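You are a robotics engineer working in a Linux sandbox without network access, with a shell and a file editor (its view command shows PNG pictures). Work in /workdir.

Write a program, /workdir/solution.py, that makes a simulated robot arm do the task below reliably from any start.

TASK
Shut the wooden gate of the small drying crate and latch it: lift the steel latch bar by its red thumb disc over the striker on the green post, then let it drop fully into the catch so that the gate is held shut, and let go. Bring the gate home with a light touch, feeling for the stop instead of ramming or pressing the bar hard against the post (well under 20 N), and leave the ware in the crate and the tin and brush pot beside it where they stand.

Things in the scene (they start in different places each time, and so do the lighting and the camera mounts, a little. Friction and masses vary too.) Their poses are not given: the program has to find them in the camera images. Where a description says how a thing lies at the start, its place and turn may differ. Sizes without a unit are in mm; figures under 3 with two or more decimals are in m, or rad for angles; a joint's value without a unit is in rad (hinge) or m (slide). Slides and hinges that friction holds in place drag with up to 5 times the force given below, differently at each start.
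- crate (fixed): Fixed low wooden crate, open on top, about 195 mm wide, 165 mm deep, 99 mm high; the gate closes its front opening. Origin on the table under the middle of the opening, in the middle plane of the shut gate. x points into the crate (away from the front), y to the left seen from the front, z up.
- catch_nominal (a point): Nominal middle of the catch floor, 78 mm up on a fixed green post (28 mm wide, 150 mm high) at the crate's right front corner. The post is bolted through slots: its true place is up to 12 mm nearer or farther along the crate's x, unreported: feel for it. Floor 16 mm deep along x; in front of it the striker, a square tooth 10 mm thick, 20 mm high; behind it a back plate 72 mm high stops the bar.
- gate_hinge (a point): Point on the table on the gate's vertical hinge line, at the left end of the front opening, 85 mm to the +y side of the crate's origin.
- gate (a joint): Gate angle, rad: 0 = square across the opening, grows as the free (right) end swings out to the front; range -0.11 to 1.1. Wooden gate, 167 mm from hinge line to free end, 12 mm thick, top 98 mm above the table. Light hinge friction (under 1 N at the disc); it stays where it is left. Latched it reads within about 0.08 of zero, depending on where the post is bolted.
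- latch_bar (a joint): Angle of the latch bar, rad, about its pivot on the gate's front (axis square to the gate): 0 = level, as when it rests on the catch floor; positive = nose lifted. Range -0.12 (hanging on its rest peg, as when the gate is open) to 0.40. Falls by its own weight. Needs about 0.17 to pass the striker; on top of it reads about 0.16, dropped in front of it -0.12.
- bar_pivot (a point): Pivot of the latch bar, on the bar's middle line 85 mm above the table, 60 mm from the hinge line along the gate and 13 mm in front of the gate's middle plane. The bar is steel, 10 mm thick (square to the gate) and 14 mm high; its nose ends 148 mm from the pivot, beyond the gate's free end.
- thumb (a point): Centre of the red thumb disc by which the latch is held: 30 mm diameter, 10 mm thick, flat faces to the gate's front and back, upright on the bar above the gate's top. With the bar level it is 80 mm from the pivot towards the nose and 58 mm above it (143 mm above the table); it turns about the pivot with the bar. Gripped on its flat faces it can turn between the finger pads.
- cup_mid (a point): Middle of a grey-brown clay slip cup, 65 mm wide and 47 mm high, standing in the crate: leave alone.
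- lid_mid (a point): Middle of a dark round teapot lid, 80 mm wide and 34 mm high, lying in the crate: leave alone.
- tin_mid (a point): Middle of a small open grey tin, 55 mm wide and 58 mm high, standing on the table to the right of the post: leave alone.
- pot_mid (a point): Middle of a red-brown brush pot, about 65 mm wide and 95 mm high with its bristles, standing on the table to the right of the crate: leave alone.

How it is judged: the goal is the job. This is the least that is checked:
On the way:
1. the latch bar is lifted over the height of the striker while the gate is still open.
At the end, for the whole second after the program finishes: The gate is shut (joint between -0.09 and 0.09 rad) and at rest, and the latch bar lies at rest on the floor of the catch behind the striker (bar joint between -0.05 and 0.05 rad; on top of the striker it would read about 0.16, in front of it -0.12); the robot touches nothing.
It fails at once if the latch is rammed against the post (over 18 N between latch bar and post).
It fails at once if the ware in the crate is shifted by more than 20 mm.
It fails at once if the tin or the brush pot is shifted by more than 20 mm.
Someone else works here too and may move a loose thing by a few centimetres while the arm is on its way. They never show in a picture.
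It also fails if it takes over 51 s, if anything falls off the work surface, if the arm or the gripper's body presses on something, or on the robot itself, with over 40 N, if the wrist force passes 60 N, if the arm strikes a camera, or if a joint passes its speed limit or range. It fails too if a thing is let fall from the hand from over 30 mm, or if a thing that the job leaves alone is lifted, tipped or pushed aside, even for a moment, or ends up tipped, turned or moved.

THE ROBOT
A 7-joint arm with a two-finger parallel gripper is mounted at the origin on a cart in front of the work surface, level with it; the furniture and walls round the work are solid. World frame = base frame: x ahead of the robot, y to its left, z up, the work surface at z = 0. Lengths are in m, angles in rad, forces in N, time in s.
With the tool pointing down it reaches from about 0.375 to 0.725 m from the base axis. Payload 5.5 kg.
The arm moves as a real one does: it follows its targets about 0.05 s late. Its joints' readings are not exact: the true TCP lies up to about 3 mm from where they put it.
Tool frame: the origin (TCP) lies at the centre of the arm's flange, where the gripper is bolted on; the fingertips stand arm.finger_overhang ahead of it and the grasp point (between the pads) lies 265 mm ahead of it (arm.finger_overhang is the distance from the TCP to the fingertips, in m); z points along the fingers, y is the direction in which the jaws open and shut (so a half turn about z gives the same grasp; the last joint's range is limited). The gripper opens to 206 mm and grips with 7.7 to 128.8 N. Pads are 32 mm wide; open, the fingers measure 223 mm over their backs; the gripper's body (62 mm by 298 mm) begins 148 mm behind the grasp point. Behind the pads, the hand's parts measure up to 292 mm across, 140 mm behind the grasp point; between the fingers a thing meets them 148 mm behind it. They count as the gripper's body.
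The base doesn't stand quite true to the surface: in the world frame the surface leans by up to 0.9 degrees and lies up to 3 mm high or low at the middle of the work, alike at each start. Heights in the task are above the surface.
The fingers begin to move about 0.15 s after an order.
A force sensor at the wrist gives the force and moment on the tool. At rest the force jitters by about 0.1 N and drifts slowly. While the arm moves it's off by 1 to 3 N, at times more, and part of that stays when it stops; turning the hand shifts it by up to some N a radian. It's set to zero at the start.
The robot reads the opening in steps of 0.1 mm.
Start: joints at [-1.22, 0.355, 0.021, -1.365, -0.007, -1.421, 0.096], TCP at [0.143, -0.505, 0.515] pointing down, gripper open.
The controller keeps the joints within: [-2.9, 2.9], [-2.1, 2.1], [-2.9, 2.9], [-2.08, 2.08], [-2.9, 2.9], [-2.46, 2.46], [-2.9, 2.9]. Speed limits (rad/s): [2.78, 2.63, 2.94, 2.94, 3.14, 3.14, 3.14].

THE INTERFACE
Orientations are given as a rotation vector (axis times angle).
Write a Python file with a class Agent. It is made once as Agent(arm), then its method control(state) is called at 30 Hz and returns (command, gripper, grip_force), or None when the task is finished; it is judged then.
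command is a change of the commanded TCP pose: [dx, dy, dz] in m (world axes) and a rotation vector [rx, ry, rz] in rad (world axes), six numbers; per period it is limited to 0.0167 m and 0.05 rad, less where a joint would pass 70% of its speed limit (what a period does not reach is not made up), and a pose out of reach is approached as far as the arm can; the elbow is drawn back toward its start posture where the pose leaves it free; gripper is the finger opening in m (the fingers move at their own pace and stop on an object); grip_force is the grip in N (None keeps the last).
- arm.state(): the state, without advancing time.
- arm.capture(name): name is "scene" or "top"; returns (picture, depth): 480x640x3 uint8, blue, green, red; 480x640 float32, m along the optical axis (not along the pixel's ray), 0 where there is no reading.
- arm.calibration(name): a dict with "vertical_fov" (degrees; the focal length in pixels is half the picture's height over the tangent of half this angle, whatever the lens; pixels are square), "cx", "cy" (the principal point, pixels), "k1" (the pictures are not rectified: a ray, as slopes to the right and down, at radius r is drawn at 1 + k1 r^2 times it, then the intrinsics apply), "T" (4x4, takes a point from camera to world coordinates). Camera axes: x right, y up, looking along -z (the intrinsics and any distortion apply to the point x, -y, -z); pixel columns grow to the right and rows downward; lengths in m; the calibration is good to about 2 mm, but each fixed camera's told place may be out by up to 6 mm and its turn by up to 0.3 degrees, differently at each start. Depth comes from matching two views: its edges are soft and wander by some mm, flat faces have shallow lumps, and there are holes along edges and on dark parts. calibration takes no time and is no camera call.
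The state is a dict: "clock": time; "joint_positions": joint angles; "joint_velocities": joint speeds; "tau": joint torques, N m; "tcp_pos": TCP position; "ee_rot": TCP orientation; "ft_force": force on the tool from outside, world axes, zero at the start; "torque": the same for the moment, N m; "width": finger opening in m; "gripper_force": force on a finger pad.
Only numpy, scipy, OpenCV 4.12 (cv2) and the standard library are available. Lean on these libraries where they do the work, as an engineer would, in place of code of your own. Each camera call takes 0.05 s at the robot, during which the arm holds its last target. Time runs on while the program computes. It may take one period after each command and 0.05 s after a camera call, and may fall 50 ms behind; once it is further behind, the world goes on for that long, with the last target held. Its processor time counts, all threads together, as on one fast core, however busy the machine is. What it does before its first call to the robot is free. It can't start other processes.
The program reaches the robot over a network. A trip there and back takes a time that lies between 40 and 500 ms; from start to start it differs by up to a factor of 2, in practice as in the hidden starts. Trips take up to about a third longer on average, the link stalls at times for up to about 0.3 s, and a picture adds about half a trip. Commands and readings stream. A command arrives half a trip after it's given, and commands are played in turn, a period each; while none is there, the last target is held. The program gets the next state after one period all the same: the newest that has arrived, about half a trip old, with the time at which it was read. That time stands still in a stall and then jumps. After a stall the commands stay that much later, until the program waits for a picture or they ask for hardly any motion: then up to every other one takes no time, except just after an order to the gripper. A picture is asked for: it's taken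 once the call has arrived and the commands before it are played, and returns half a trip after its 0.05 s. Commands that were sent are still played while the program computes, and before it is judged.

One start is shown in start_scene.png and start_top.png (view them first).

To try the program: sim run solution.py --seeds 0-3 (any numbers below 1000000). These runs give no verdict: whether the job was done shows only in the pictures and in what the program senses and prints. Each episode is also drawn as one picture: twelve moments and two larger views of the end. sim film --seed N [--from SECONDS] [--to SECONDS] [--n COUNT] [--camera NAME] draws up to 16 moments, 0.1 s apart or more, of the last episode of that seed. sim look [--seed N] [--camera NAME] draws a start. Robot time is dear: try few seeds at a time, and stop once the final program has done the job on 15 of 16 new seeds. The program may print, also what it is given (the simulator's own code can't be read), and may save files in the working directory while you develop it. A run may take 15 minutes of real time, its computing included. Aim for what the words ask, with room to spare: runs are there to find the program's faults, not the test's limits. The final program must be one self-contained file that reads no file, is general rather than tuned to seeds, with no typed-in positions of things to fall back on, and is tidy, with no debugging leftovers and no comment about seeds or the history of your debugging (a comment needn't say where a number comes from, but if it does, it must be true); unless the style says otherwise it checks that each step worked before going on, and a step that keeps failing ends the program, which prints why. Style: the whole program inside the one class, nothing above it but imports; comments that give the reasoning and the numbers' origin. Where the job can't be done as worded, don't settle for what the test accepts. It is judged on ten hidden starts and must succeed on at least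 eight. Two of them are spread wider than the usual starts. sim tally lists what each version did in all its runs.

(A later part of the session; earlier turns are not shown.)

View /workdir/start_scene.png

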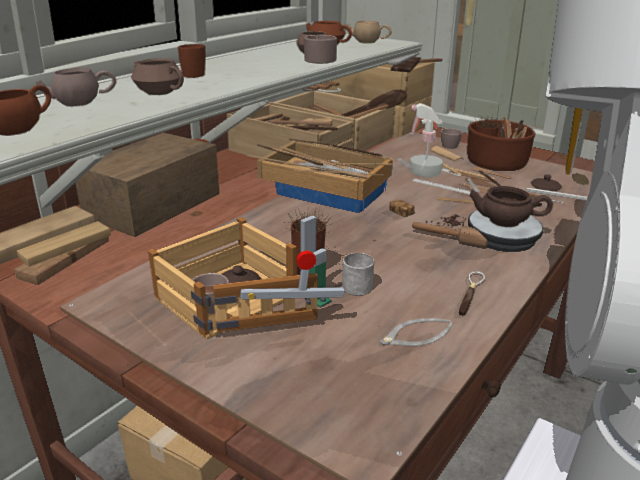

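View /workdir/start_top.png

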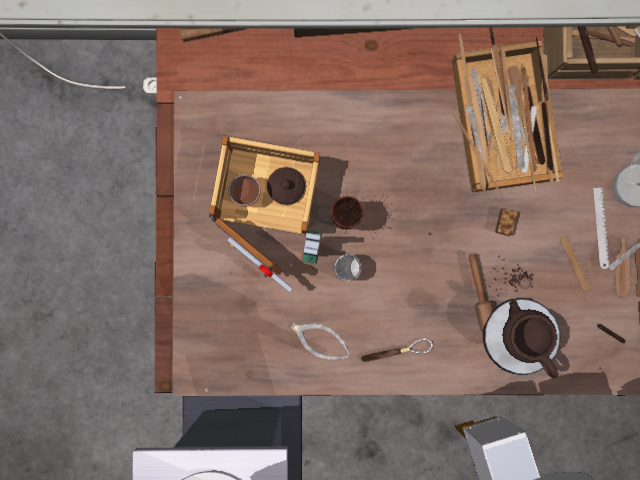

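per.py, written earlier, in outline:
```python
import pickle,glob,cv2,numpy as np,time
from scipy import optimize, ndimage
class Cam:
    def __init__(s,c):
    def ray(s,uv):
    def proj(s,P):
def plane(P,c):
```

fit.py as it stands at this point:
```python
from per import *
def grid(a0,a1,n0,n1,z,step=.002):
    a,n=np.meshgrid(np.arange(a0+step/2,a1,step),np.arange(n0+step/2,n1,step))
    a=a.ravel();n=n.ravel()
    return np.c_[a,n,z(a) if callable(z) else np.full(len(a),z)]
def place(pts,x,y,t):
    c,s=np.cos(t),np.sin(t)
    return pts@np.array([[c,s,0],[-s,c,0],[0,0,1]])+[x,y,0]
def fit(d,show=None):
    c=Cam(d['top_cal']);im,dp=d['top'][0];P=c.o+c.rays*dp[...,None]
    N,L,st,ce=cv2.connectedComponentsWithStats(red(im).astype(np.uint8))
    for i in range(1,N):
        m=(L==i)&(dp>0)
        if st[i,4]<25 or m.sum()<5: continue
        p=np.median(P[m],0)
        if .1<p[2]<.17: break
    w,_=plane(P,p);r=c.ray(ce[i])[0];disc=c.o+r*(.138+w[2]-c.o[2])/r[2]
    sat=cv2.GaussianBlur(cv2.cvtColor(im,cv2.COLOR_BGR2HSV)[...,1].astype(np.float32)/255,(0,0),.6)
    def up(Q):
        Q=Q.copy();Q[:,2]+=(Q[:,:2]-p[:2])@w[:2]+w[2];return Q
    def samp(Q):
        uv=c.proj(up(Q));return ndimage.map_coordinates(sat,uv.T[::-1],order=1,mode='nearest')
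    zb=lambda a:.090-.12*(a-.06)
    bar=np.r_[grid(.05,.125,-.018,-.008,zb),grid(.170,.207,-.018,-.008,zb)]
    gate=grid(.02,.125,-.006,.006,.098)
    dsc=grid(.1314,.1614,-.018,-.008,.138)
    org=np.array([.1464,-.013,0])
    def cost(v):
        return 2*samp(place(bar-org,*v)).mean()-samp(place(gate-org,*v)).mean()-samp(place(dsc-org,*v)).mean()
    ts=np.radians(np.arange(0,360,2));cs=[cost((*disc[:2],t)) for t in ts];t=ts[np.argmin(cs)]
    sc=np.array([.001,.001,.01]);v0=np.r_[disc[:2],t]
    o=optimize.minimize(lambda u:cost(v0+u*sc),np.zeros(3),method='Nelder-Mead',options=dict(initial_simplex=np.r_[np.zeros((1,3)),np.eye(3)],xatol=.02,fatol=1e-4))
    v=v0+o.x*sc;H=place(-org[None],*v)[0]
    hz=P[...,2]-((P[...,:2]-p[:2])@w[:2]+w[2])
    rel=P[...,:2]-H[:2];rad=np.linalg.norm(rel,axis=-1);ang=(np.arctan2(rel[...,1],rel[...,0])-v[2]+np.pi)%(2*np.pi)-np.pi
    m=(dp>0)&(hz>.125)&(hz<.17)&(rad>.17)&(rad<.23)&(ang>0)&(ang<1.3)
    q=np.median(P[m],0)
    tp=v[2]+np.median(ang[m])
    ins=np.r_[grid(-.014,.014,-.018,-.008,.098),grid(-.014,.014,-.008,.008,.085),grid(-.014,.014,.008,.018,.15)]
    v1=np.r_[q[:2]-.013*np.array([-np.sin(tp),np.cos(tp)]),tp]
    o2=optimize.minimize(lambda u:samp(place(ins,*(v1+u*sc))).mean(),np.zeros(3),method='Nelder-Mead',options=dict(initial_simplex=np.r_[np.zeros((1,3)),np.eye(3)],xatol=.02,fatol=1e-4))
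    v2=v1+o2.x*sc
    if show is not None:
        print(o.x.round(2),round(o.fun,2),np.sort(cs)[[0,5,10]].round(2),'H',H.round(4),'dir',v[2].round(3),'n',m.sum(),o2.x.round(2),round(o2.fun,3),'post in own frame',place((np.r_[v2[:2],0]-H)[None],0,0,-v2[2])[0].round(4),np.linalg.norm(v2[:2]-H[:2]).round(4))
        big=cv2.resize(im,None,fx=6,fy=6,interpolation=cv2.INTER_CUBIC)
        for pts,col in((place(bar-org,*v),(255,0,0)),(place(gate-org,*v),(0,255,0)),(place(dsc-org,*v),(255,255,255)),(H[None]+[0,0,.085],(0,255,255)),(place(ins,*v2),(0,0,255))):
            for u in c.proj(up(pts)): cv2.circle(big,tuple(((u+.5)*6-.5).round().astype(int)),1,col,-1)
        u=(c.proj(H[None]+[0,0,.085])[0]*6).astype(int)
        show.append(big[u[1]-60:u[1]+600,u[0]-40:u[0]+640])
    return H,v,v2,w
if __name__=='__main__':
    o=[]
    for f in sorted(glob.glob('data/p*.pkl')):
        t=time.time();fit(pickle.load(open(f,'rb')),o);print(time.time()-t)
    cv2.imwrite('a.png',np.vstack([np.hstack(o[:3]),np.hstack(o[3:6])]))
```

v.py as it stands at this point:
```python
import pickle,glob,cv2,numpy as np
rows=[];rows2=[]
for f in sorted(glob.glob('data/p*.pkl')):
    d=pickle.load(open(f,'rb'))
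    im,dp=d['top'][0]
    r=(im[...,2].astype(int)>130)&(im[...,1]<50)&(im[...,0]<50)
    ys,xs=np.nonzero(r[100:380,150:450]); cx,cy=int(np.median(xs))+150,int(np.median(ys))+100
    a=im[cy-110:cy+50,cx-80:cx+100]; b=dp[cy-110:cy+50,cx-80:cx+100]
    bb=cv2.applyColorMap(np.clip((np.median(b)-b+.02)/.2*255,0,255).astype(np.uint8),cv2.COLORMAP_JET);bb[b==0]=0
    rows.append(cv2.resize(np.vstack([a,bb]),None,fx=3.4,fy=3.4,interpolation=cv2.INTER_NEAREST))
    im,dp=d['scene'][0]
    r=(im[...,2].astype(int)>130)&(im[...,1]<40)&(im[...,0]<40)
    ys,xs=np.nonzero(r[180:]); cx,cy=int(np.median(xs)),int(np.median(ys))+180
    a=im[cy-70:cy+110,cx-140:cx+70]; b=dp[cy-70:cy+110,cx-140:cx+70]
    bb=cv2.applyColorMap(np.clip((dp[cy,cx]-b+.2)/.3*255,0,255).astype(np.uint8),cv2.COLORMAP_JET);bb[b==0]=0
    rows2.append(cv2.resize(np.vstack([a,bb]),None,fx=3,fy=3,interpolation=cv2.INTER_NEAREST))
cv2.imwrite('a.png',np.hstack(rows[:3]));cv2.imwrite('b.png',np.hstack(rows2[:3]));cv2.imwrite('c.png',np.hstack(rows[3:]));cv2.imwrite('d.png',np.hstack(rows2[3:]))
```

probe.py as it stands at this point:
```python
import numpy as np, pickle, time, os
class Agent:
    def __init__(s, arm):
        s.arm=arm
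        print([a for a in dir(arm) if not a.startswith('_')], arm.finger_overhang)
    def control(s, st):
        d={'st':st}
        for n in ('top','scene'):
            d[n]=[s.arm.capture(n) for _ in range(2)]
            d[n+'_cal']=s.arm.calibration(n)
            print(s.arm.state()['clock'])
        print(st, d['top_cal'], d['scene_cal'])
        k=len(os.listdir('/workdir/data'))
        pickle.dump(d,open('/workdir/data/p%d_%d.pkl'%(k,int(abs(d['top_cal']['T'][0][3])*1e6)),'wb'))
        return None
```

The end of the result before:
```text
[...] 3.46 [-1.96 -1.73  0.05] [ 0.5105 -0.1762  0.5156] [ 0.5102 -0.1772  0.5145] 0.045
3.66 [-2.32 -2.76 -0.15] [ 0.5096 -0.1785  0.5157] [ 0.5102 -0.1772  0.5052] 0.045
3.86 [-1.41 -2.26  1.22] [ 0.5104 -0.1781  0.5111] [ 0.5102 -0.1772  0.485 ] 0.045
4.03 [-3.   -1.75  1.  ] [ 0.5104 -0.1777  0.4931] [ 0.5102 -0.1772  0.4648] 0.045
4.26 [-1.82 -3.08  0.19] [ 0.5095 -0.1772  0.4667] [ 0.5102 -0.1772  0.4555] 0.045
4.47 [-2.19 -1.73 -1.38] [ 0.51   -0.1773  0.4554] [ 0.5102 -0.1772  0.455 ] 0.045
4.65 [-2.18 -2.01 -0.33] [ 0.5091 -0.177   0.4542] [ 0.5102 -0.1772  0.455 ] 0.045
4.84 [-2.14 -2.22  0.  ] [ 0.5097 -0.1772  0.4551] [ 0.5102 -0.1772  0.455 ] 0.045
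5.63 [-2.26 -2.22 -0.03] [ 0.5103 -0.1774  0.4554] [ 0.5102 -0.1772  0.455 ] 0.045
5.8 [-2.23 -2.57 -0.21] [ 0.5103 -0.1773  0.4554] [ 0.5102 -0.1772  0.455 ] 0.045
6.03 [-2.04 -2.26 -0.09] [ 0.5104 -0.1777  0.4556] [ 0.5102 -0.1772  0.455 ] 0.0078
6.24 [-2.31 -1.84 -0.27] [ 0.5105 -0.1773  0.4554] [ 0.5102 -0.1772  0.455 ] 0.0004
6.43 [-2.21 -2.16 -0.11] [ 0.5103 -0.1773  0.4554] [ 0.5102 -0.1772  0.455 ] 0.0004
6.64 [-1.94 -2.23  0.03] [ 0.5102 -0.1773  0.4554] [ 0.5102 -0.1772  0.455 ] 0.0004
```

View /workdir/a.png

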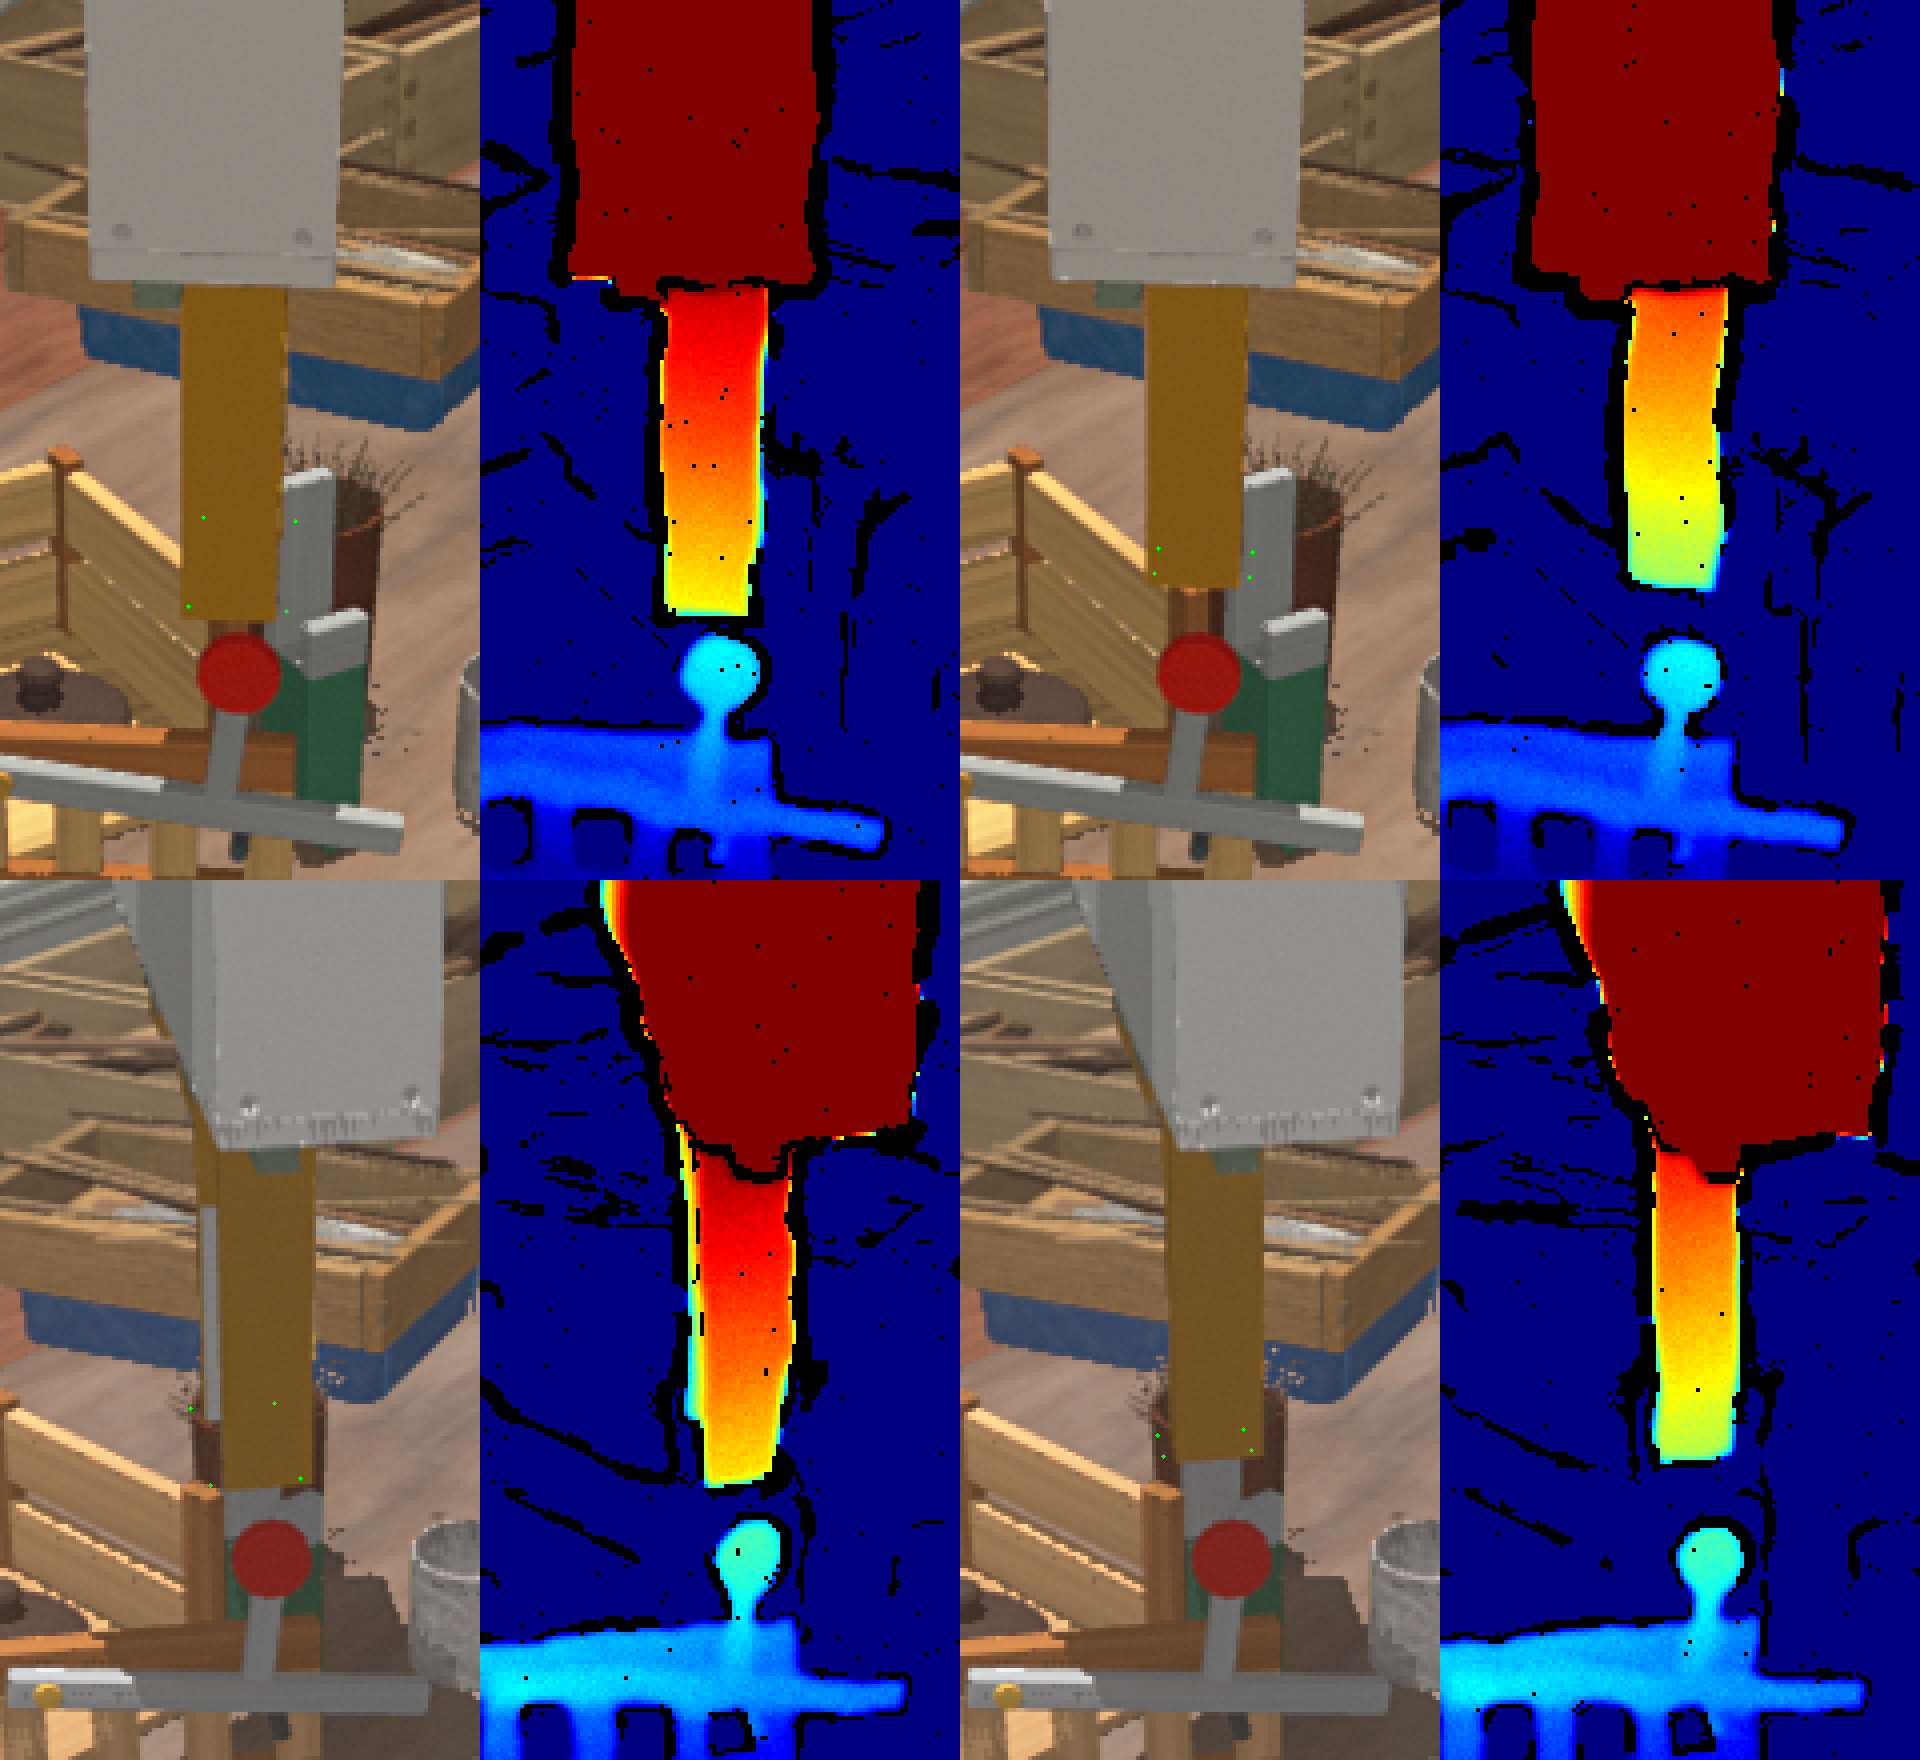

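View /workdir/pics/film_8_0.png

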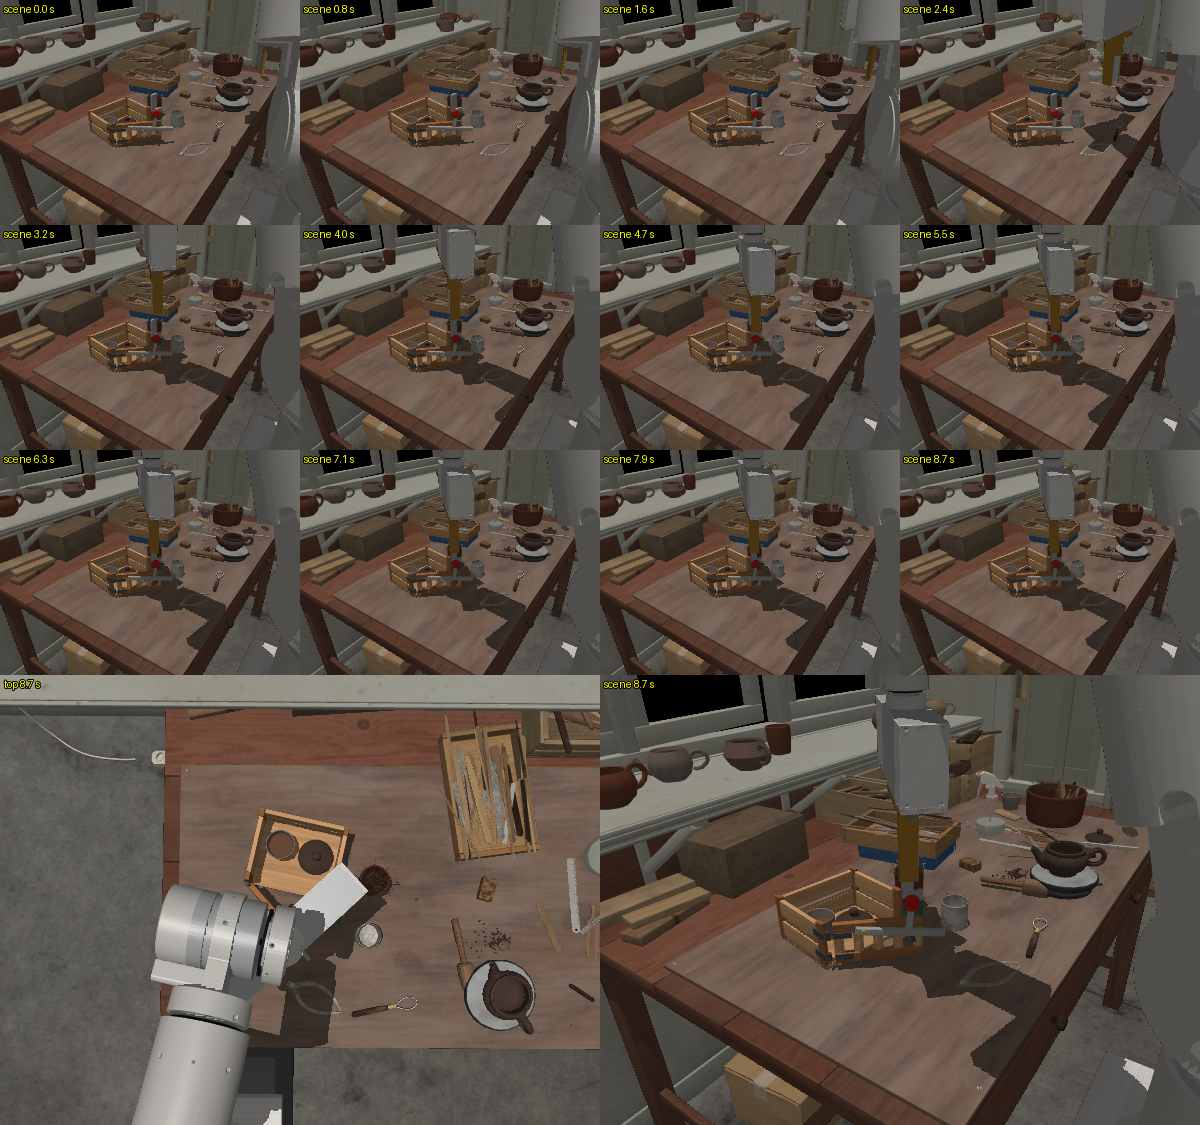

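```bash
cd /workdir; cat > v3.py <<'E'
from per import *
from scipy.spatial.transform import Rotation as Rot
row=[]
for f in sorted(glob.glob('data/h_*.pkl')):
    D,log=pickle.load(open(f,'rb'))
    for d in D[1:]:
        c=Cam(d['scene_cal']);im,dp=d['scene'][0];st=d['st'];R=Rot.from_rotvec(st['ee_rot']).as_matrix()
        tip=st['tcp_pos']+R[:,2]*.2769;F=R*[-1,1,-1]
        Q=(c.o+c.rays*dp[...,None]-tip)@F
        hsv=cv2.cvtColor(im,cv2.COLOR_BGR2HSV)
        m=(dp>0)&(abs(Q[...,0])<.04)&(abs(Q[...,1])<.06)&(Q[...,2]>-.015)&(Q[...,2]<.1)
        col=np.median(im[m],0);print(col,np.median(hsv[m],0),st['width'])
        k=np.linalg.norm(im-col,axis=-1)<15
        ke=cv2.erode(k.astype(np.uint8),np.ones((7,7)))>0
        print([round(1e3*(np.median(Q[m&ke&(abs(Q[...,2]-z)<.005)][:,1])+st['width']/2),1) for z in np.arange(.005,.08,.01)])
        y=np.median(Q[m&ke][:,1]);o=(c.o-tip)@F;r=c.rays@F
        S=o+r*((y-o[1])/r[...,1:2]);mm=k&(abs(S[...,0])<.04)&(S[...,2]>-.015)&(S[...,2]<.08)
        for z in(.01,.03,.05,.07):
            x=S[mm&(abs(S[...,2]-z)<.005)][:,0];print(z,np.percentile(x,[0,2,98,100]).round(4))
        print('tip',S[mm][:,2].min(),'o',o)
        rm=red(im)&(abs(Q[...,0])<.04)&(abs(Q[...,1])<.06);rm=cv2.erode(rm.astype(np.uint8),np.ones((7,7)))>0
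        print('disc',np.median(Q[rm&(dp>0)],0),Q[rm&(dp>0)][:,1].std())
        cx,cy=c.proj(tip).astype(int)
        row.append(cv2.resize(np.vstack([hsv[cy-100:cy+60,cx-60:cx+60,1],k[cy-100:cy+60,cx-60:cx+60].astype(np.uint8)*255]),None,fx=3,fy=3))
cv2.imwrite('a.png',np.hstack(row))
E
python3 v3.py
```

View /workdir/a.png

```text
[ 20.  86. 125.] [ 19. 214. 125.] 0.045036
[np.float64(-7.8), np.float64(-8.9), np.float64(-9.3), np.float64(-9.8), np.float64(-10.5), np.float64(-11.7), np.float64(-12.4), np.float64(-12.5)]
0.01 [-0.018  -0.018   0.0118  0.0119]
0.03 [-0.0168 -0.0168  0.0114  0.0127]
0.05 [-0.0169 -0.0169  0.0122  0.0134]
0.07 [-0.017  -0.017   0.0117  0.0118]
tip -0.0033390180500590394 o [ 0.03907743 -0.6939651   0.38768005]
disc [-0.00454072  0.00543091 -0.05115632] 0.001363190047741618
[ 20.  86. 125.] [ 19. 214. 125.] 0.000432
[np.float64(-9.1), np.float64(-8.9), np.float64(-9.5), np.float64(-10.7), np.float64(-11.2), np.float64(-11.9), np.float64(-12.2), np.float64(-12.4)]
0.01 [-0.0173 -0.0173  0.012   0.0121]
0.03 [-0.0174 -0.0174  0.0115  0.0116]
0.05 [-0.0175 -0.0175  0.012   0.0124]
0.07 [-0.0176 -0.0176  0.0119  0.012 ]
tip -0.003080733871630714 o [ 0.03913044 -0.69399996  0.38743439]
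disc [ 0.00127767  0.0046694  -0.04804228] 0.0014316747323314938
[ 35.  82. 113.] [ 18. 176. 113.] 0.045036
[np.float64(-10.1), np.float64(-10.6), np.float64(-11.2), np.float64(-12.4), np.float64(-14.0), np.float64(-13.9), np.float64(-13.5), np.float64(-13.8)]
0.01 [-0.0111 -0.0111  0.0185  0.0185]
0.03 [-0.0191 -0.0108  0.0184  0.0184]
0.05 [-0.0187 -0.0105  0.0184  0.0184]
0.07 [-0.0115 -0.0115  0.0184  0.0184]
tip -0.014777747552834286 o [-0.09884453 -0.75717149  0.38496918]
disc [ 0.00957831 -0.00877854 -0.04405732] 0.0011992279512592044
[ 35.  82. 113.] [ 18. 177. 113.] 0.000432
[np.float64(-11.5), np.float64(-11.8), np.float64(-12.6), np.float64(-13.7), np.float64(-13.7), np.float64(-13.9), np.float64(-13.9), np.float64(-13.8)]
0.01 [-0.0138 -0.0125  0.0192  0.0192]
0.03 [-0.0136 -0.0135  0.0177  0.0192]
0.05 [-0.0131 -0.0118  0.0192  0.0192]
0.07 [-0.0129 -0.0128  0.0192  0.0192]
tip -0.013867724080790567 o [-0.098821   -0.75721068  0.38472739]
disc [ 0.00940047 -0.00948987 -0.04640458] 0.0011588322515474194
```

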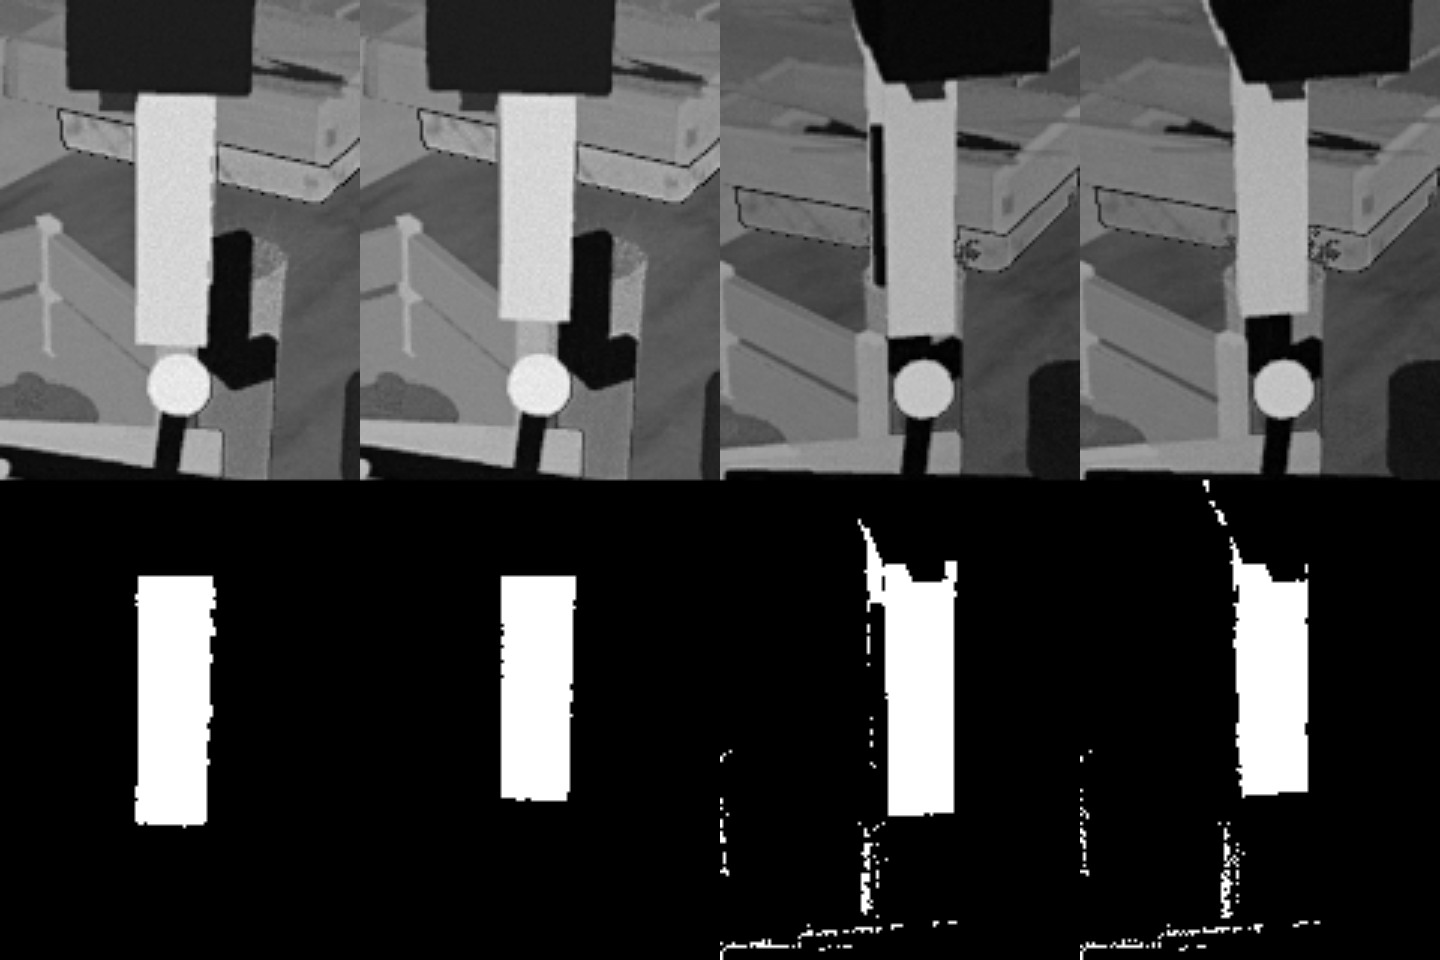

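```bash
cd /workdir; cat > solution.py <<'E'
import cv2
import numpy as np
from scipy import ndimage, optimize
from scipy.spatial.transform import Rotation


class Agent:
    """Shuts and latches the crate's gate, holding the latch by its thumb disc.

    1. The top camera gives the hinge, the gate's heading and the post.
    2. The scene camera sees a finger and the disc in one picture, which takes
       the cameras' mounting errors and the arm's own error out of the model.
    3. The hand grips the disc, lifts the bar, swings the gate nearly home,
       creeps until it feels the back plate and lowers the bar to the floor.
    4. It lets go, withdraws and checks the latch with the top camera.

    The latch has two coordinates: `heading`, the world direction from the hinge
    to the gate's free end (it grows as the gate shuts), and `lift`, the bar's
    angle. Gate axes are: along the gate, through it towards the crate, up.
    Steps are generators that yield one command per control period.
    """

    class Failed(Exception):
        """A step did not do what it was meant to."""

    class Camera:
        """Lens model of one fixed camera."""

        def __init__(self, cal):
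            focal = 240 / np.tan(np.radians(cal["vertical_fov"]) / 2)
            self.matrix = np.array([[focal, 0, cal["cx"]], [0, focal, cal["cy"]], [0, 0, 1]])
            self.distortion = np.array([cal["k1"], 0, 0, 0])
            pose = np.asarray(cal["T"])
            self.axes = pose[:3, :3] * [1, -1, -1]  # OpenCV's: y down, z ahead
            self.place = pose[:3, 3]
            pixels = np.dstack(np.meshgrid(np.arange(640.0), np.arange(480.0)))
            self.pixel_rays = self.rays(pixels).reshape(480, 640, 3)

        def rays(self, pixels):
            """World rays through pixels, of unit length along the optical axis."""
            pixels = np.asarray(pixels, float).reshape(-1, 1, 2)
            slopes = cv2.undistortPoints(pixels, self.matrix, self.distortion)[:, 0]
            return np.c_[slopes, np.ones(len(slopes))] @ self.axes.T

        def project(self, points):
            local = (np.atleast_2d(points) - self.place) @ self.axes
            zero = np.zeros(3)
            return cv2.projectPoints(local, zero, zero, self.matrix, self.distortion)[0][:, 0]

        def cloud(self, depth):
            """World point of every pixel; NaN where depth has no reading."""
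            return self.place + self.pixel_rays * np.where(depth > 0, depth, np.nan)[..., None]

    # From the task's description (m, rad, s).
    PERIOD = 1 / 30
    GRASP_DEPTH = 0.265
    PIVOT = np.array([0.060, -0.013, 0.085])  # in gate axes, from the hinge's foot
    THUMB = np.array([0.080, 0.0, 0.058])     # from the pivot, bar level
    THUMB_REACH = float(np.linalg.norm(THUMB))
    THICKNESS = 0.010                         # of the bar and of the disc
    LIFT_REST = -0.12
    LIFT_CLEAR = 0.17
    CATCH_DEPTH = 0.016
    TIME_LIMIT = 51.0

    # Midway between clearing the striker (0.17) and the bar's end stop (0.40).
    LIFT_CARRY = 0.28
    # The bar weighs under 2 N at the disc. A light grip carries that, lets the
    # disc turn between the pads, and slips before the latch can be strained.
    GRIP_FORCE = 12.0
    OPENING = 0.040  # 15 mm to spare on each side of the disc
    HOVER = 0.055    # fingertips 28 mm over the disc, so the scene camera sees both
    CREEP = 0.003    # m/s at the disc while feeling for the back plate
    TOUCH = 2.5      # N of added force that count as contact; the sensor jitters by 0.1
    OVERLOAD = 14.0  # N at the disc; by the lever ratio under 10 N at the post

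    def __init__(self, arm):
        self.arm = arm
        self.top = self.Camera(arm.calibration("top"))
        self.scene = self.Camera(arm.calibration("scene"))
        self.opening = self.OPENING
        self.state = None
        self.fresh = True
        self.forces = []
        self.steps = self.run()

    def control(self, state):
        self.fresh = self.state is None or state["clock"] > self.state["clock"]
        self.state = state
        if self.fresh:
            self.forces.append(np.array(state["ft_force"]))
        command = next(self.steps, None)
        return None if command is None else (command, self.opening, self.GRIP_FORCE)

    # ------------------------------------------------------------------ the job

    def run(self):
        self.position = np.array(self.state["tcp_pos"])
        self.rotation = Rotation.from_rotvec(self.state["ee_rot"])
        self.start_position = self.position.copy()
        try:
            self.with_retries(self.survey)
            for _ in range(3):
                try:
                    yield from self.take_hold()
                    yield from self.shut_gate()
                    yield from self.lower_bar()
                except self.Failed as reason:
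                    print(f"Attempt broken off: {reason}")
                yield from self.withdraw()
                self.with_retries(self.read_latch)
                if self.latched():
                    print("The gate is shut and latched.")
                    return
                print(f"Not latched: gate {self.catch_heading - self.heading:.3f} rad "
                      f"from the catch, bar at {self.lift:.3f} rad.")
                if self.state["clock"] > self.TIME_LIMIT - 22:
                    raise self.Failed("no time is left for another attempt")
            raise self.Failed("three attempts did not latch the gate")
        except self.Failed as reason:
            print(f"Giving up: {reason}")

    def with_retries(self, look):
        """Depth noise differs from picture to picture, so a failed look is repeated."""
        for tries_left in (2, 1, 0):
            try:
                return look()
            except self.Failed:
                if not tries_left:
                    raise

    def take_hold(self):
        """Goes to the disc, lines the hand up by the scene camera and grips."""
        over, rotation = self.hand_pose(self.heading, self.lift)
        over[2] += self.HOVER
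        # Cross the table at the start height, which clears everything on it.
        yield from self.move(np.r_[over[:2], self.start_position[2]], rotation)
        yield from self.move(over)
        yield from self.settle()
        miss = self.with_retries(self.sight_disc)
        self.hinge = self.hinge + miss
        yield from self.move(over + miss)
        idle = self.force()
        yield from self.move(self.hand_pose(self.heading, self.lift)[0], speed=0.05, idle=idle)
        yield from self.settle()
        self.idle = self.force(8)
        yield from self.jaws(0.0)
        if abs(self.state["width"] - self.THICKNESS) > 0.003:
            raise self.Failed(f"the jaws closed to {self.state['width']:.4f} m, not on the disc")

    def shut_gate(self):
        """Lifts the bar, brings it against the back plate and eases off again."""
        yield from self.carry(self.heading, self.LIFT_CARRY, 0.035)
        # The bar meets the plate half the catch's play past the catch's middle.
        radius = self.thumb(self.LIFT_CARRY)[0]
        play = (self.CATCH_DEPTH - self.THICKNESS) / self.catch_radius
        expected = self.catch_heading + play / 2
        margin = 0.010 / self.catch_radius
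        yield from self.carry(expected - margin, self.LIFT_CARRY, 0.04)
        touch = yield from self.feel(np.array([1.0, 0.0]), self.CREEP / radius, 2.5 * margin)
        if touch is None:
            raise self.Failed("the back plate was not felt")
        print("touch", touch[0] - expected, self.heading - expected)
        yield from self.carry(touch[0] - play / 2, self.LIFT_CARRY, 0.006)

    def lower_bar(self):
        """Lowers the bar until it is felt to rest on the catch floor."""
        yield from self.carry(self.heading, 0.22, 0.02)
        touch = yield from self.feel(np.array([0.0, -1.0]), 0.006 / self.THUMB_REACH, 0.32)
        if touch is None:
            raise self.Failed("the catch floor was not felt")
        print("floor", touch[1], self.lift)
        yield from self.carry(self.heading, touch[1], 0.006)
        if touch[1] > self.LIFT_CLEAR / 2:
            raise self.Failed("the bar came down on the striker")

    def withdraw(self):
        """Lets go, rises, and moves out of the top camera's view of the crate."""
        yield from self.jaws(self.OPENING)
        yield from self.move(np.r_[self.position[:2], self.start_position[2]])
        yield from self.move(self.position + 0.75 * (self.start_position - self.position))
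        yield from self.settle()

    def latched(self):
        offset = (self.heading - self.catch_heading) * self.catch_radius
        print("latched?", offset, self.lift)
        return abs(offset) < self.CATCH_DEPTH / 2 and abs(self.lift) < 0.05

    # ----------------------------------------------------------------- geometry

    @staticmethod
    def gate_axes(heading):
        return Rotation.from_rotvec([0, 0, heading]).as_matrix()

    def on_bar(self, points, lift):
        """Points of the bar, given from its pivot, in gate axes from the hinge."""
        return self.PIVOT + Rotation.from_rotvec([0, -lift, 0]).apply(points)

    def thumb(self, lift):
        return self.on_bar(self.THUMB, lift)

    def hand_pose(self, heading, lift):
        """TCP pose with the hand pointing down and the disc between the pads.

        Tool y points into the crate: with the crate facing the robot this is
        the one of the two equal grasps that keeps the last joint near mid-range.
        """
        axes = self.gate_axes(heading)
        position = self.hinge + axes @ self.thumb(lift) + [0, 0, self.GRASP_DEPTH]
        return position, Rotation.from_matrix(axes * [-1, 1, -1])

    def thumb_rates(self):
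        """The disc's motion per radian of heading and of lift, as two columns."""
        here = self.hand_pose(self.heading, self.lift)[0]
        step = 1e-4
        return np.c_[self.hand_pose(self.heading + step, self.lift)[0] - here,
                     self.hand_pose(self.heading, self.lift + step)[0] - here] / step

    # ------------------------------------------------------------------- motion

    def command(self, position, rotation):
        change = np.r_[position - self.position, (rotation * self.rotation.inv()).as_rotvec()]
        self.position, self.rotation = position, rotation
        return change

    def ramp(self, duration):
        """Minimum-jerk progress from 0 to 1, one value per period."""
        u = np.linspace(0, 1, int(np.ceil(max(duration, 0.4) / self.PERIOD)) + 1)[1:]
        return 10 * u**3 - 15 * u**4 + 6 * u**5

    def force(self, samples=3):
        return np.mean(self.forces[-samples:], axis=0)

    def guard(self, idle):
        load = np.linalg.norm(self.force() - idle)
        if load > self.OVERLOAD:
            raise self.Failed(f"the hand met {load:.0f} N")

    def wait(self, duration):
        for _ in range(round(duration / self.PERIOD)):
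            yield np.zeros(6)

    def move(self, position, rotation=None, speed=0.2, idle=None):
        """Straight move at a mean speed; with `idle` given it stops on a collision.

        The ramp peaks at 1.875 times its mean, so 0.2 m/s and 0.6 rad/s stay
        under the controller's 0.5 m/s and 1.5 rad/s and no motion is lost.
        """
        start, start_rotation = self.position, self.rotation
        turn = np.zeros(3) if rotation is None else (rotation * start_rotation.inv()).as_rotvec()
        distance = np.linalg.norm(position - start)
        duration = max(distance / speed, np.linalg.norm(turn) / 0.6, 3 * np.sqrt(distance))
        for u in self.ramp(duration):
            if idle is not None:
                self.guard(idle)
            yield self.command(start + u * (position - start),
                               Rotation.from_rotvec(u * turn) * start_rotation)

    def settle(self):
        """Waits until the readings show the arm at rest on its target."""
        calm = 0
        for _ in range(round(2.5 / self.PERIOD)):
            if self.fresh:
                near = np.linalg.norm(self.state["tcp_pos"] - self.position) < 0.002
                still = np.abs(self.state["joint_velocities"]).max() < 0.02
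                calm = calm + 1 if near and still else 0
            if calm >= 6:
                return
            yield np.zeros(6)
        raise self.Failed("the arm did not reach its target")

    def jaws(self, opening):
        """Moves the fingers slowly, so as not to knock the gate, until they stop."""
        start = min(self.state["width"], self.OPENING)
        for self.opening in np.linspace(start, opening, 20):
            yield np.zeros(6)
        # The order's way there, the fingers' delay and the reading's way back.
        yield from self.wait(0.6)

    def latch_command(self, heading, lift):
        self.guard(self.idle)
        self.heading, self.lift = heading, lift
        return self.command(*self.hand_pose(heading, lift))

    def carry(self, heading, lift, speed):
        """Takes the held latch to new coordinates at a mean speed of the disc."""
        start = np.array([self.heading, self.lift])
        change = np.array([heading, lift]) - start
        for u in self.ramp(np.linalg.norm(self.thumb_rates() @ change) / speed):
            yield self.latch_command(*(start + u * change))

    def feel(self, direction, rate, reach):
        """Creeps along one latch coordinate; returns the coordinates at contact."""
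        history = []
        for _ in range(int(reach / rate / self.PERIOD)):
            while not self.fresh:
                yield np.zeros(6)
            rates = self.thumb_rates()
            way = rates @ direction
            resistance = -self.force() @ way / np.linalg.norm(way)
            lag = np.linalg.lstsq(rates, self.state["tcp_pos"] - self.position, rcond=None)[0]
            here = np.array([self.heading, self.lift])
            history.append((resistance, here + lag))
            if len(history) > 24:
                drag = np.median([h[0] for h in history[15:]])
                if resistance > drag + self.TOUCH:
                    return next(h[1] for h in history[::-1] if h[0] < drag + 0.3 * self.TOUCH)
            yield self.latch_command(*(here + direction * rate * self.PERIOD))
        return None

    # ------------------------------------------------------------------- vision

    @staticmethod
    def patch(along, through, height):
        """A level rectangle of model points, 2 mm apart: about a top-view pixel."""
        a, t = np.meshgrid(np.arange(along[0] + 0.001, along[1], 0.002),
                           np.arange(through[0] + 0.001, through[1], 0.002))
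        return np.c_[a.ravel(), t.ravel(), np.full(a.size, height)]

    def find_disc(self, picture, cloud):
        """The disc's mask and middle pixel: the largest pure red blob at its height."""
        blue, green, red = np.moveaxis(picture.astype(float), 2, 0)
        mask = (red > 50) & (red > 2.4 * np.maximum(blue, green))
        count, labels, stats, middles = cv2.connectedComponentsWithStats(mask.astype(np.uint8))
        found = []
        for i in range(1, count):
            if stats[i, cv2.CC_STAT_AREA] < 30:
                continue
            blob = labels == i
            heights = cloud[blob, 2]
            if np.isfinite(heights).sum() > 5 and 0.10 < np.nanpercentile(heights, 70) < 0.19:
                found.append((np.median(red[blob] / (green[blob] + 1)), blob, middles[i]))
        if not found:
            raise self.Failed("the red disc is not to be seen")
        return max(found, key=lambda f: f[0])[1:]

    def survey(self):
        """Finds hinge, gate and catch in the top view, with the bar on its peg.

        Depth edges wander, so the fit is to colour saturation: it ignores
        shadows, and is low on steel and high on the gate's wood and the disc.
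        """
        picture, depth = self.arm.capture("top")
        cloud = self.top.cloud(depth)
        blob, middle = self.find_disc(picture, cloud)
        near = np.nanmedian(cloud[blob], axis=0)

        # The table as this camera has it: a robust plane fit around the disc.
        around = (np.linalg.norm(cloud[..., :2] - near[:2], axis=2) < 0.25) & (np.abs(cloud[..., 2]) < 0.025)
        table = cloud[around][::20]
        design = np.c_[table[:, :2], np.ones(len(table))]
        self.table = optimize.least_squares(lambda w: design @ w - table[:, 2], np.zeros(3),
                                            loss="cauchy", f_scale=0.002).x

        saturation = cv2.cvtColor(picture, cv2.COLOR_BGR2HSV)[..., 1] / 255
        saturation = cv2.GaussianBlur(saturation, (0, 0), 0.6)

        def mean_saturation(points, pose):
            world = points @ self.gate_axes(pose[2]).T + [pose[0], pose[1], 0]
            pixels = self.top.project(self.over_table(world))
            return ndimage.map_coordinates(saturation, pixels.T[::-1], order=1, mode="nearest").mean()

        def refine(cost, pose):
            simplex = pose + np.r_[np.zeros((1, 3)), np.diag([0.002, 0.002, 0.02])]
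            return optimize.minimize(cost, pose, method="Nelder-Mead",
                                     options={"initial_simplex": simplex, "xatol": 5e-5}).x

        # Top faces, placed from the point under the disc and left out where
        # the disc may hide them. The disc's outline is widest near its middle.
        self.lift = self.LIFT_REST
        thumb = self.thumb(self.lift)
        foot = thumb * [1, 1, 0]
        half = (-self.THICKNESS / 2, self.THICKNESS / 2)
        bar = np.r_[self.patch((-0.010, 0.064), half, 0.005), self.patch((0.110, 0.148), half, 0.005)]
        bar = self.on_bar(bar, self.lift) - foot
        wood = self.patch((0.020, 0.125), (-0.006, 0.006), 0.098) - foot
        disc = self.patch((-0.015, 0.015), half, thumb[2] + 0.003)

        def gate_cost(pose):
            return 2 * mean_saturation(bar, pose) - mean_saturation(wood, pose) - mean_saturation(disc, pose)

        ray = self.top.rays(middle)[0]
        height = self.over_table(np.r_[near[:2], thumb[2] + 0.003])[2]
        x, y, _ = self.top.place + ray * (height - self.top.place[2]) / ray[2]
        pose = refine(gate_cost, min((np.array([x, y, a]) for a in np.radians(np.arange(0, 360, 3))), key=gate_cost))
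        if mean_saturation(wood, pose) - mean_saturation(bar, pose) < 0.3:
            raise self.Failed("no gate and bar were found at the red disc")
        self.heading = pose[2]
        self.seen_hinge = np.r_[pose[:2], 0] - self.gate_axes(self.heading) @ foot
        self.hinge = self.over_table(self.seen_hinge)

        # The back plate (150 mm) is the only thing that high in the nose's path.
        local = (cloud - self.hinge) @ self.gate_axes(self.heading)
        radius, bearing = np.hypot(local[..., 0], local[..., 1]), np.arctan2(local[..., 1], local[..., 0])
        plate = (np.abs(local[..., 2] - 0.145) < 0.025) & (np.abs(radius - 0.2) < 0.03) & (bearing > 0) & (bearing < 1.3)
        if plate.sum() < 5:
            raise self.Failed("the post's back plate is not to be seen")
        facing = self.heading + np.median(bearing[plate])
        guess = np.median(cloud[plate], axis=0) - self.gate_axes(facing) @ [0, 0.013, 0]
        wide = (-0.014, 0.014)
        steel = np.r_[self.patch(wide, (-0.018, -0.008), 0.098),  # striker
                      self.patch(wide, (-0.008, 0.008), 0.085),   # floor
                      self.patch(wide, (0.008, 0.018), 0.150)]    # back plate
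        pose = refine(lambda p: mean_saturation(steel, p), np.r_[guess[:2], facing])
        if mean_saturation(steel, pose) > 0.2:
            raise self.Failed("the catch's steel was not found on the post")
        x, y, _ = (np.r_[pose[:2], 0] - self.seen_hinge) @ self.gate_axes(self.heading)
        self.catch_radius = np.hypot(x, y)
        # The heading that puts the bar, 13 mm before the gate, mid-catch.
        self.catch_heading = self.heading + np.arctan2(y, x) - np.arcsin(self.PIVOT[1] / self.catch_radius)

    def over_table(self, points):
        """Turns heights above the table into the top camera's world heights."""
        points = np.array(points, float)
        points[..., 2] += points[..., :2] @ self.table[:2] + self.table[2]
        return points

    def read_latch(self):
        """Reads heading and lift from the disc's place in the top view.

        The disc draws in towards the hinge by 58 mm per radian of lift.
        """
        picture, depth = self.arm.capture("top")
        middle = self.find_disc(picture, self.top.cloud(depth))[1]

        def error(latch):
            disc = self.seen_hinge + self.gate_axes(latch[0]) @ self.thumb(latch[1])
            return self.top.project(self.over_table(disc))[0] - middle

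        fit = optimize.least_squares(error, [self.heading, 0.0])
        if np.abs(fit.fun).max() > 1 or not -0.2 < fit.x[1] < 0.3:
            raise self.Failed("the disc is seen where the latch cannot be")
        self.heading, self.lift = fit.x

    def sight_disc(self):
        """How far the disc is from the model's place, measured against a finger.

        The near finger's back and the disc's front are parallel and face the
        scene camera. Depth gives each face's plane, colour its outline in it.
        """
        picture, depth = self.arm.capture("scene")
        axes = self.gate_axes(self.heading)
        tip = self.state["tcp_pos"] - [0, 0, self.arm.finger_overhang]
        cloud = self.scene.cloud(depth)
        local = (cloud - tip) @ axes
        eye, rays = (self.scene.place - tip) @ axes, self.scene.pixel_rays @ axes

        def face(mask):
            """Distance of a face through the gate, from its pixels clear of the edges."""
            values = local[ndimage.binary_erosion(mask, iterations=3), 1]
            if np.isfinite(values).sum() < 15:
                raise self.Failed("too little depth on the finger or the disc")
            return np.nanmedian(values)

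        def on_plane(directions, through):
            return eye + directions * (through - eye[1]) / directions[..., 1:2]

        # A finger is 8.5 mm thick at its tip and about 1 mm more 20 mm higher up.
        back = -(self.state["width"] / 2 + 0.0095)
        window = np.all(np.abs(local - [0, back, 0.025]) < [0.03, 0.015, 0.015], axis=2)
        if window.sum() < 100:
            raise self.Failed("the finger is not to be seen")
        flat = on_plane(rays, back)
        colour = np.median(picture[window], axis=0)
        alike = np.linalg.norm(picture - colour, axis=2) < 0.12 * np.linalg.norm(colour)
        alike &= (np.abs(flat[..., 0]) < 0.035) & (np.abs(flat[..., 2] - 0.012) < 0.028)
        labels, _ = ndimage.label(ndimage.binary_opening(alike, np.ones((5, 5))))
        finger = labels == np.bincount(labels[window], minlength=2)[1:].argmax() + 1
        through = face(finger)
        outline = on_plane(rays[finger], through)
        # The camera also sees one flank of the finger, so only the other edge
        # is the back's own. Outermost pixel centres lie 15 mm from the middle.
        side = -np.sign(eye[0])
        along = side * (np.percentile(side * outline[:, 0], 98) - 0.015)
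        camera_error = np.array([along, through - back, np.percentile(outline[:, 2], 1) - 0.0005])

        blob, middle = self.find_disc(picture, cloud)
        disc = on_plane(self.scene.rays(middle)[0] @ axes, face(blob) + self.THICKNESS / 2)
        miss = tip + axes @ (disc - camera_error) - (self.hinge + axes @ self.thumb(self.lift))
        print("sight", camera_error, miss @ axes)
        # Told camera errors (6 mm, 0.3 degrees) and the arm's 3 mm bound both.
        if np.linalg.norm(camera_error) > 0.018 or np.linalg.norm(miss) > 0.025:
            raise self.Failed("finger or disc is not where the cameras' tolerances allow")
        return miss
E
cat > mkdev.sh <<'E'
sed 's/^class Agent:/class Base:/' solution.py > dev.py
cat >> dev.py <<'X'

import pickle
class Spy:
    def __init__(s,arm): s.a=arm;s.shots=[];s.finger_overhang=arm.finger_overhang
    def calibration(s,n): return s.a.calibration(n)
    def capture(s,n):
        r=s.a.capture(n);s.shots.append((n,r,s.owner.state));return r
class Agent(Base):
    def __init__(s,arm):
        spy=Spy(arm);spy.owner=s;s.log=[];super().__init__(spy)
X
[ -n "$1" ] && cat $1 >> dev.py
cat >> dev.py <<'X'
    def control(s,st):
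        r=Base.control(s,st)
        g=s.steps;names=[]
        while g is not None and getattr(g,'gi_frame',None) is not None:
            names.append(g.gi_code.co_name);g=g.gi_yieldfrom
        s.log.append(dict(st=st,p=s.position,h=getattr(s,'heading',0),l=getattr(s,'lift',0),ph='.'.join(names[1:]),idle=getattr(s,'idle',np.zeros(3)),hinge=getattr(s,'hinge',None)))
        if r is None:
            k=int(abs(s.top.place[0])*1e6);print('log',k)
            pickle.dump(dict(log=s.log,shots=s.arm.shots,cal={n:s.arm.calibration(n) for n in('top','scene')},catch=getattr(s,'catch_heading',0)),open('/workdir/data/r_%d.pkl'%k,'wb'))
        return r
X
E
cat > off.py <<'E'
import pickle,glob,numpy as np,time
from solution import Agent
np.set_printoptions(precision=4,suppress=True)
class Arm:
    finger_overhang=.2769
    def calibration(s,n): return s.d[n+'_cal']
    def capture(s,n): return s.d[n][0]
for f in sorted(glob.glob('data/p*.pkl')):
    a=Arm();a.d=pickle.load(open(f,'rb'));A=Agent(a);t=time.time();A.survey();h=A.heading;t=time.time()-t;A.read_latch()
    print(A.hinge,h,A.catch_heading-h,A.catch_radius,A.heading-h,A.lift,t)
for f in sorted(glob.glob('data/h_*.pkl')):
    D,_=pickle.load(open(f,'rb'));a=Arm();a.d=D[0];A=Agent(a);A.survey()
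    for d in D[1:]:
        a.d=d;A.state=d['st'];t=time.time();A.sight_disc();print(time.time()-t)
E
python3 off.py
```

```text
[ 0.6277 -0.0889 -0.0032] 3.873841638144541 0.6551675611398688 0.1979758704622914 4.213166854949435e-06 -0.12304181540285047 0.10380148887634277
[ 0.6241 -0.0795  0.0041] 4.189567376794191 0.517523235738115 0.19840208843812354 0.0021513501546772673 -0.1175703201923616 0.09796333312988281
[ 0.6278 -0.0775  0.0015] 3.7163070957543414 0.6483733608108433 0.19818571333334475 -0.0003265241164838173 -0.1169701048090293 0.10070681571960449
[ 0.6261 -0.0304 -0.0047] 3.700362558324045 0.6021378568933713 0.19855124079330008 -0.0013763922397700412 -0.12341082860214704 0.10565519332885742
[ 0.6053 -0.1587 -0.0057] 3.444375534674532 0.7626124315843459 0.19732651200015874 0.00035270074129156725 -0.1266215576300417 0.09781312942504883
[ 0.5224 -0.0892 -0.0045] 4.104873186595267 0.3664541157582457 0.19920105615708514 4.279659576145178e-05 -0.12560318537162912 0.12322998046875
sight [-0.0023  0.0008 -0.0043] [0.0005 0.0105 0.0038]
0.04423069953918457
sight [-0.0028  0.0002 -0.0039] [0.001  0.0104 0.0038]
0.04480385780334473
sight [ 0.0035 -0.0013 -0.0007] [ 0.0056 -0.0021  0.0021]
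0.04332995414733887
sight [ 0.004  -0.0029 -0.0001] [ 0.005  -0.0008  0.0017]
0.04421710968017578
```

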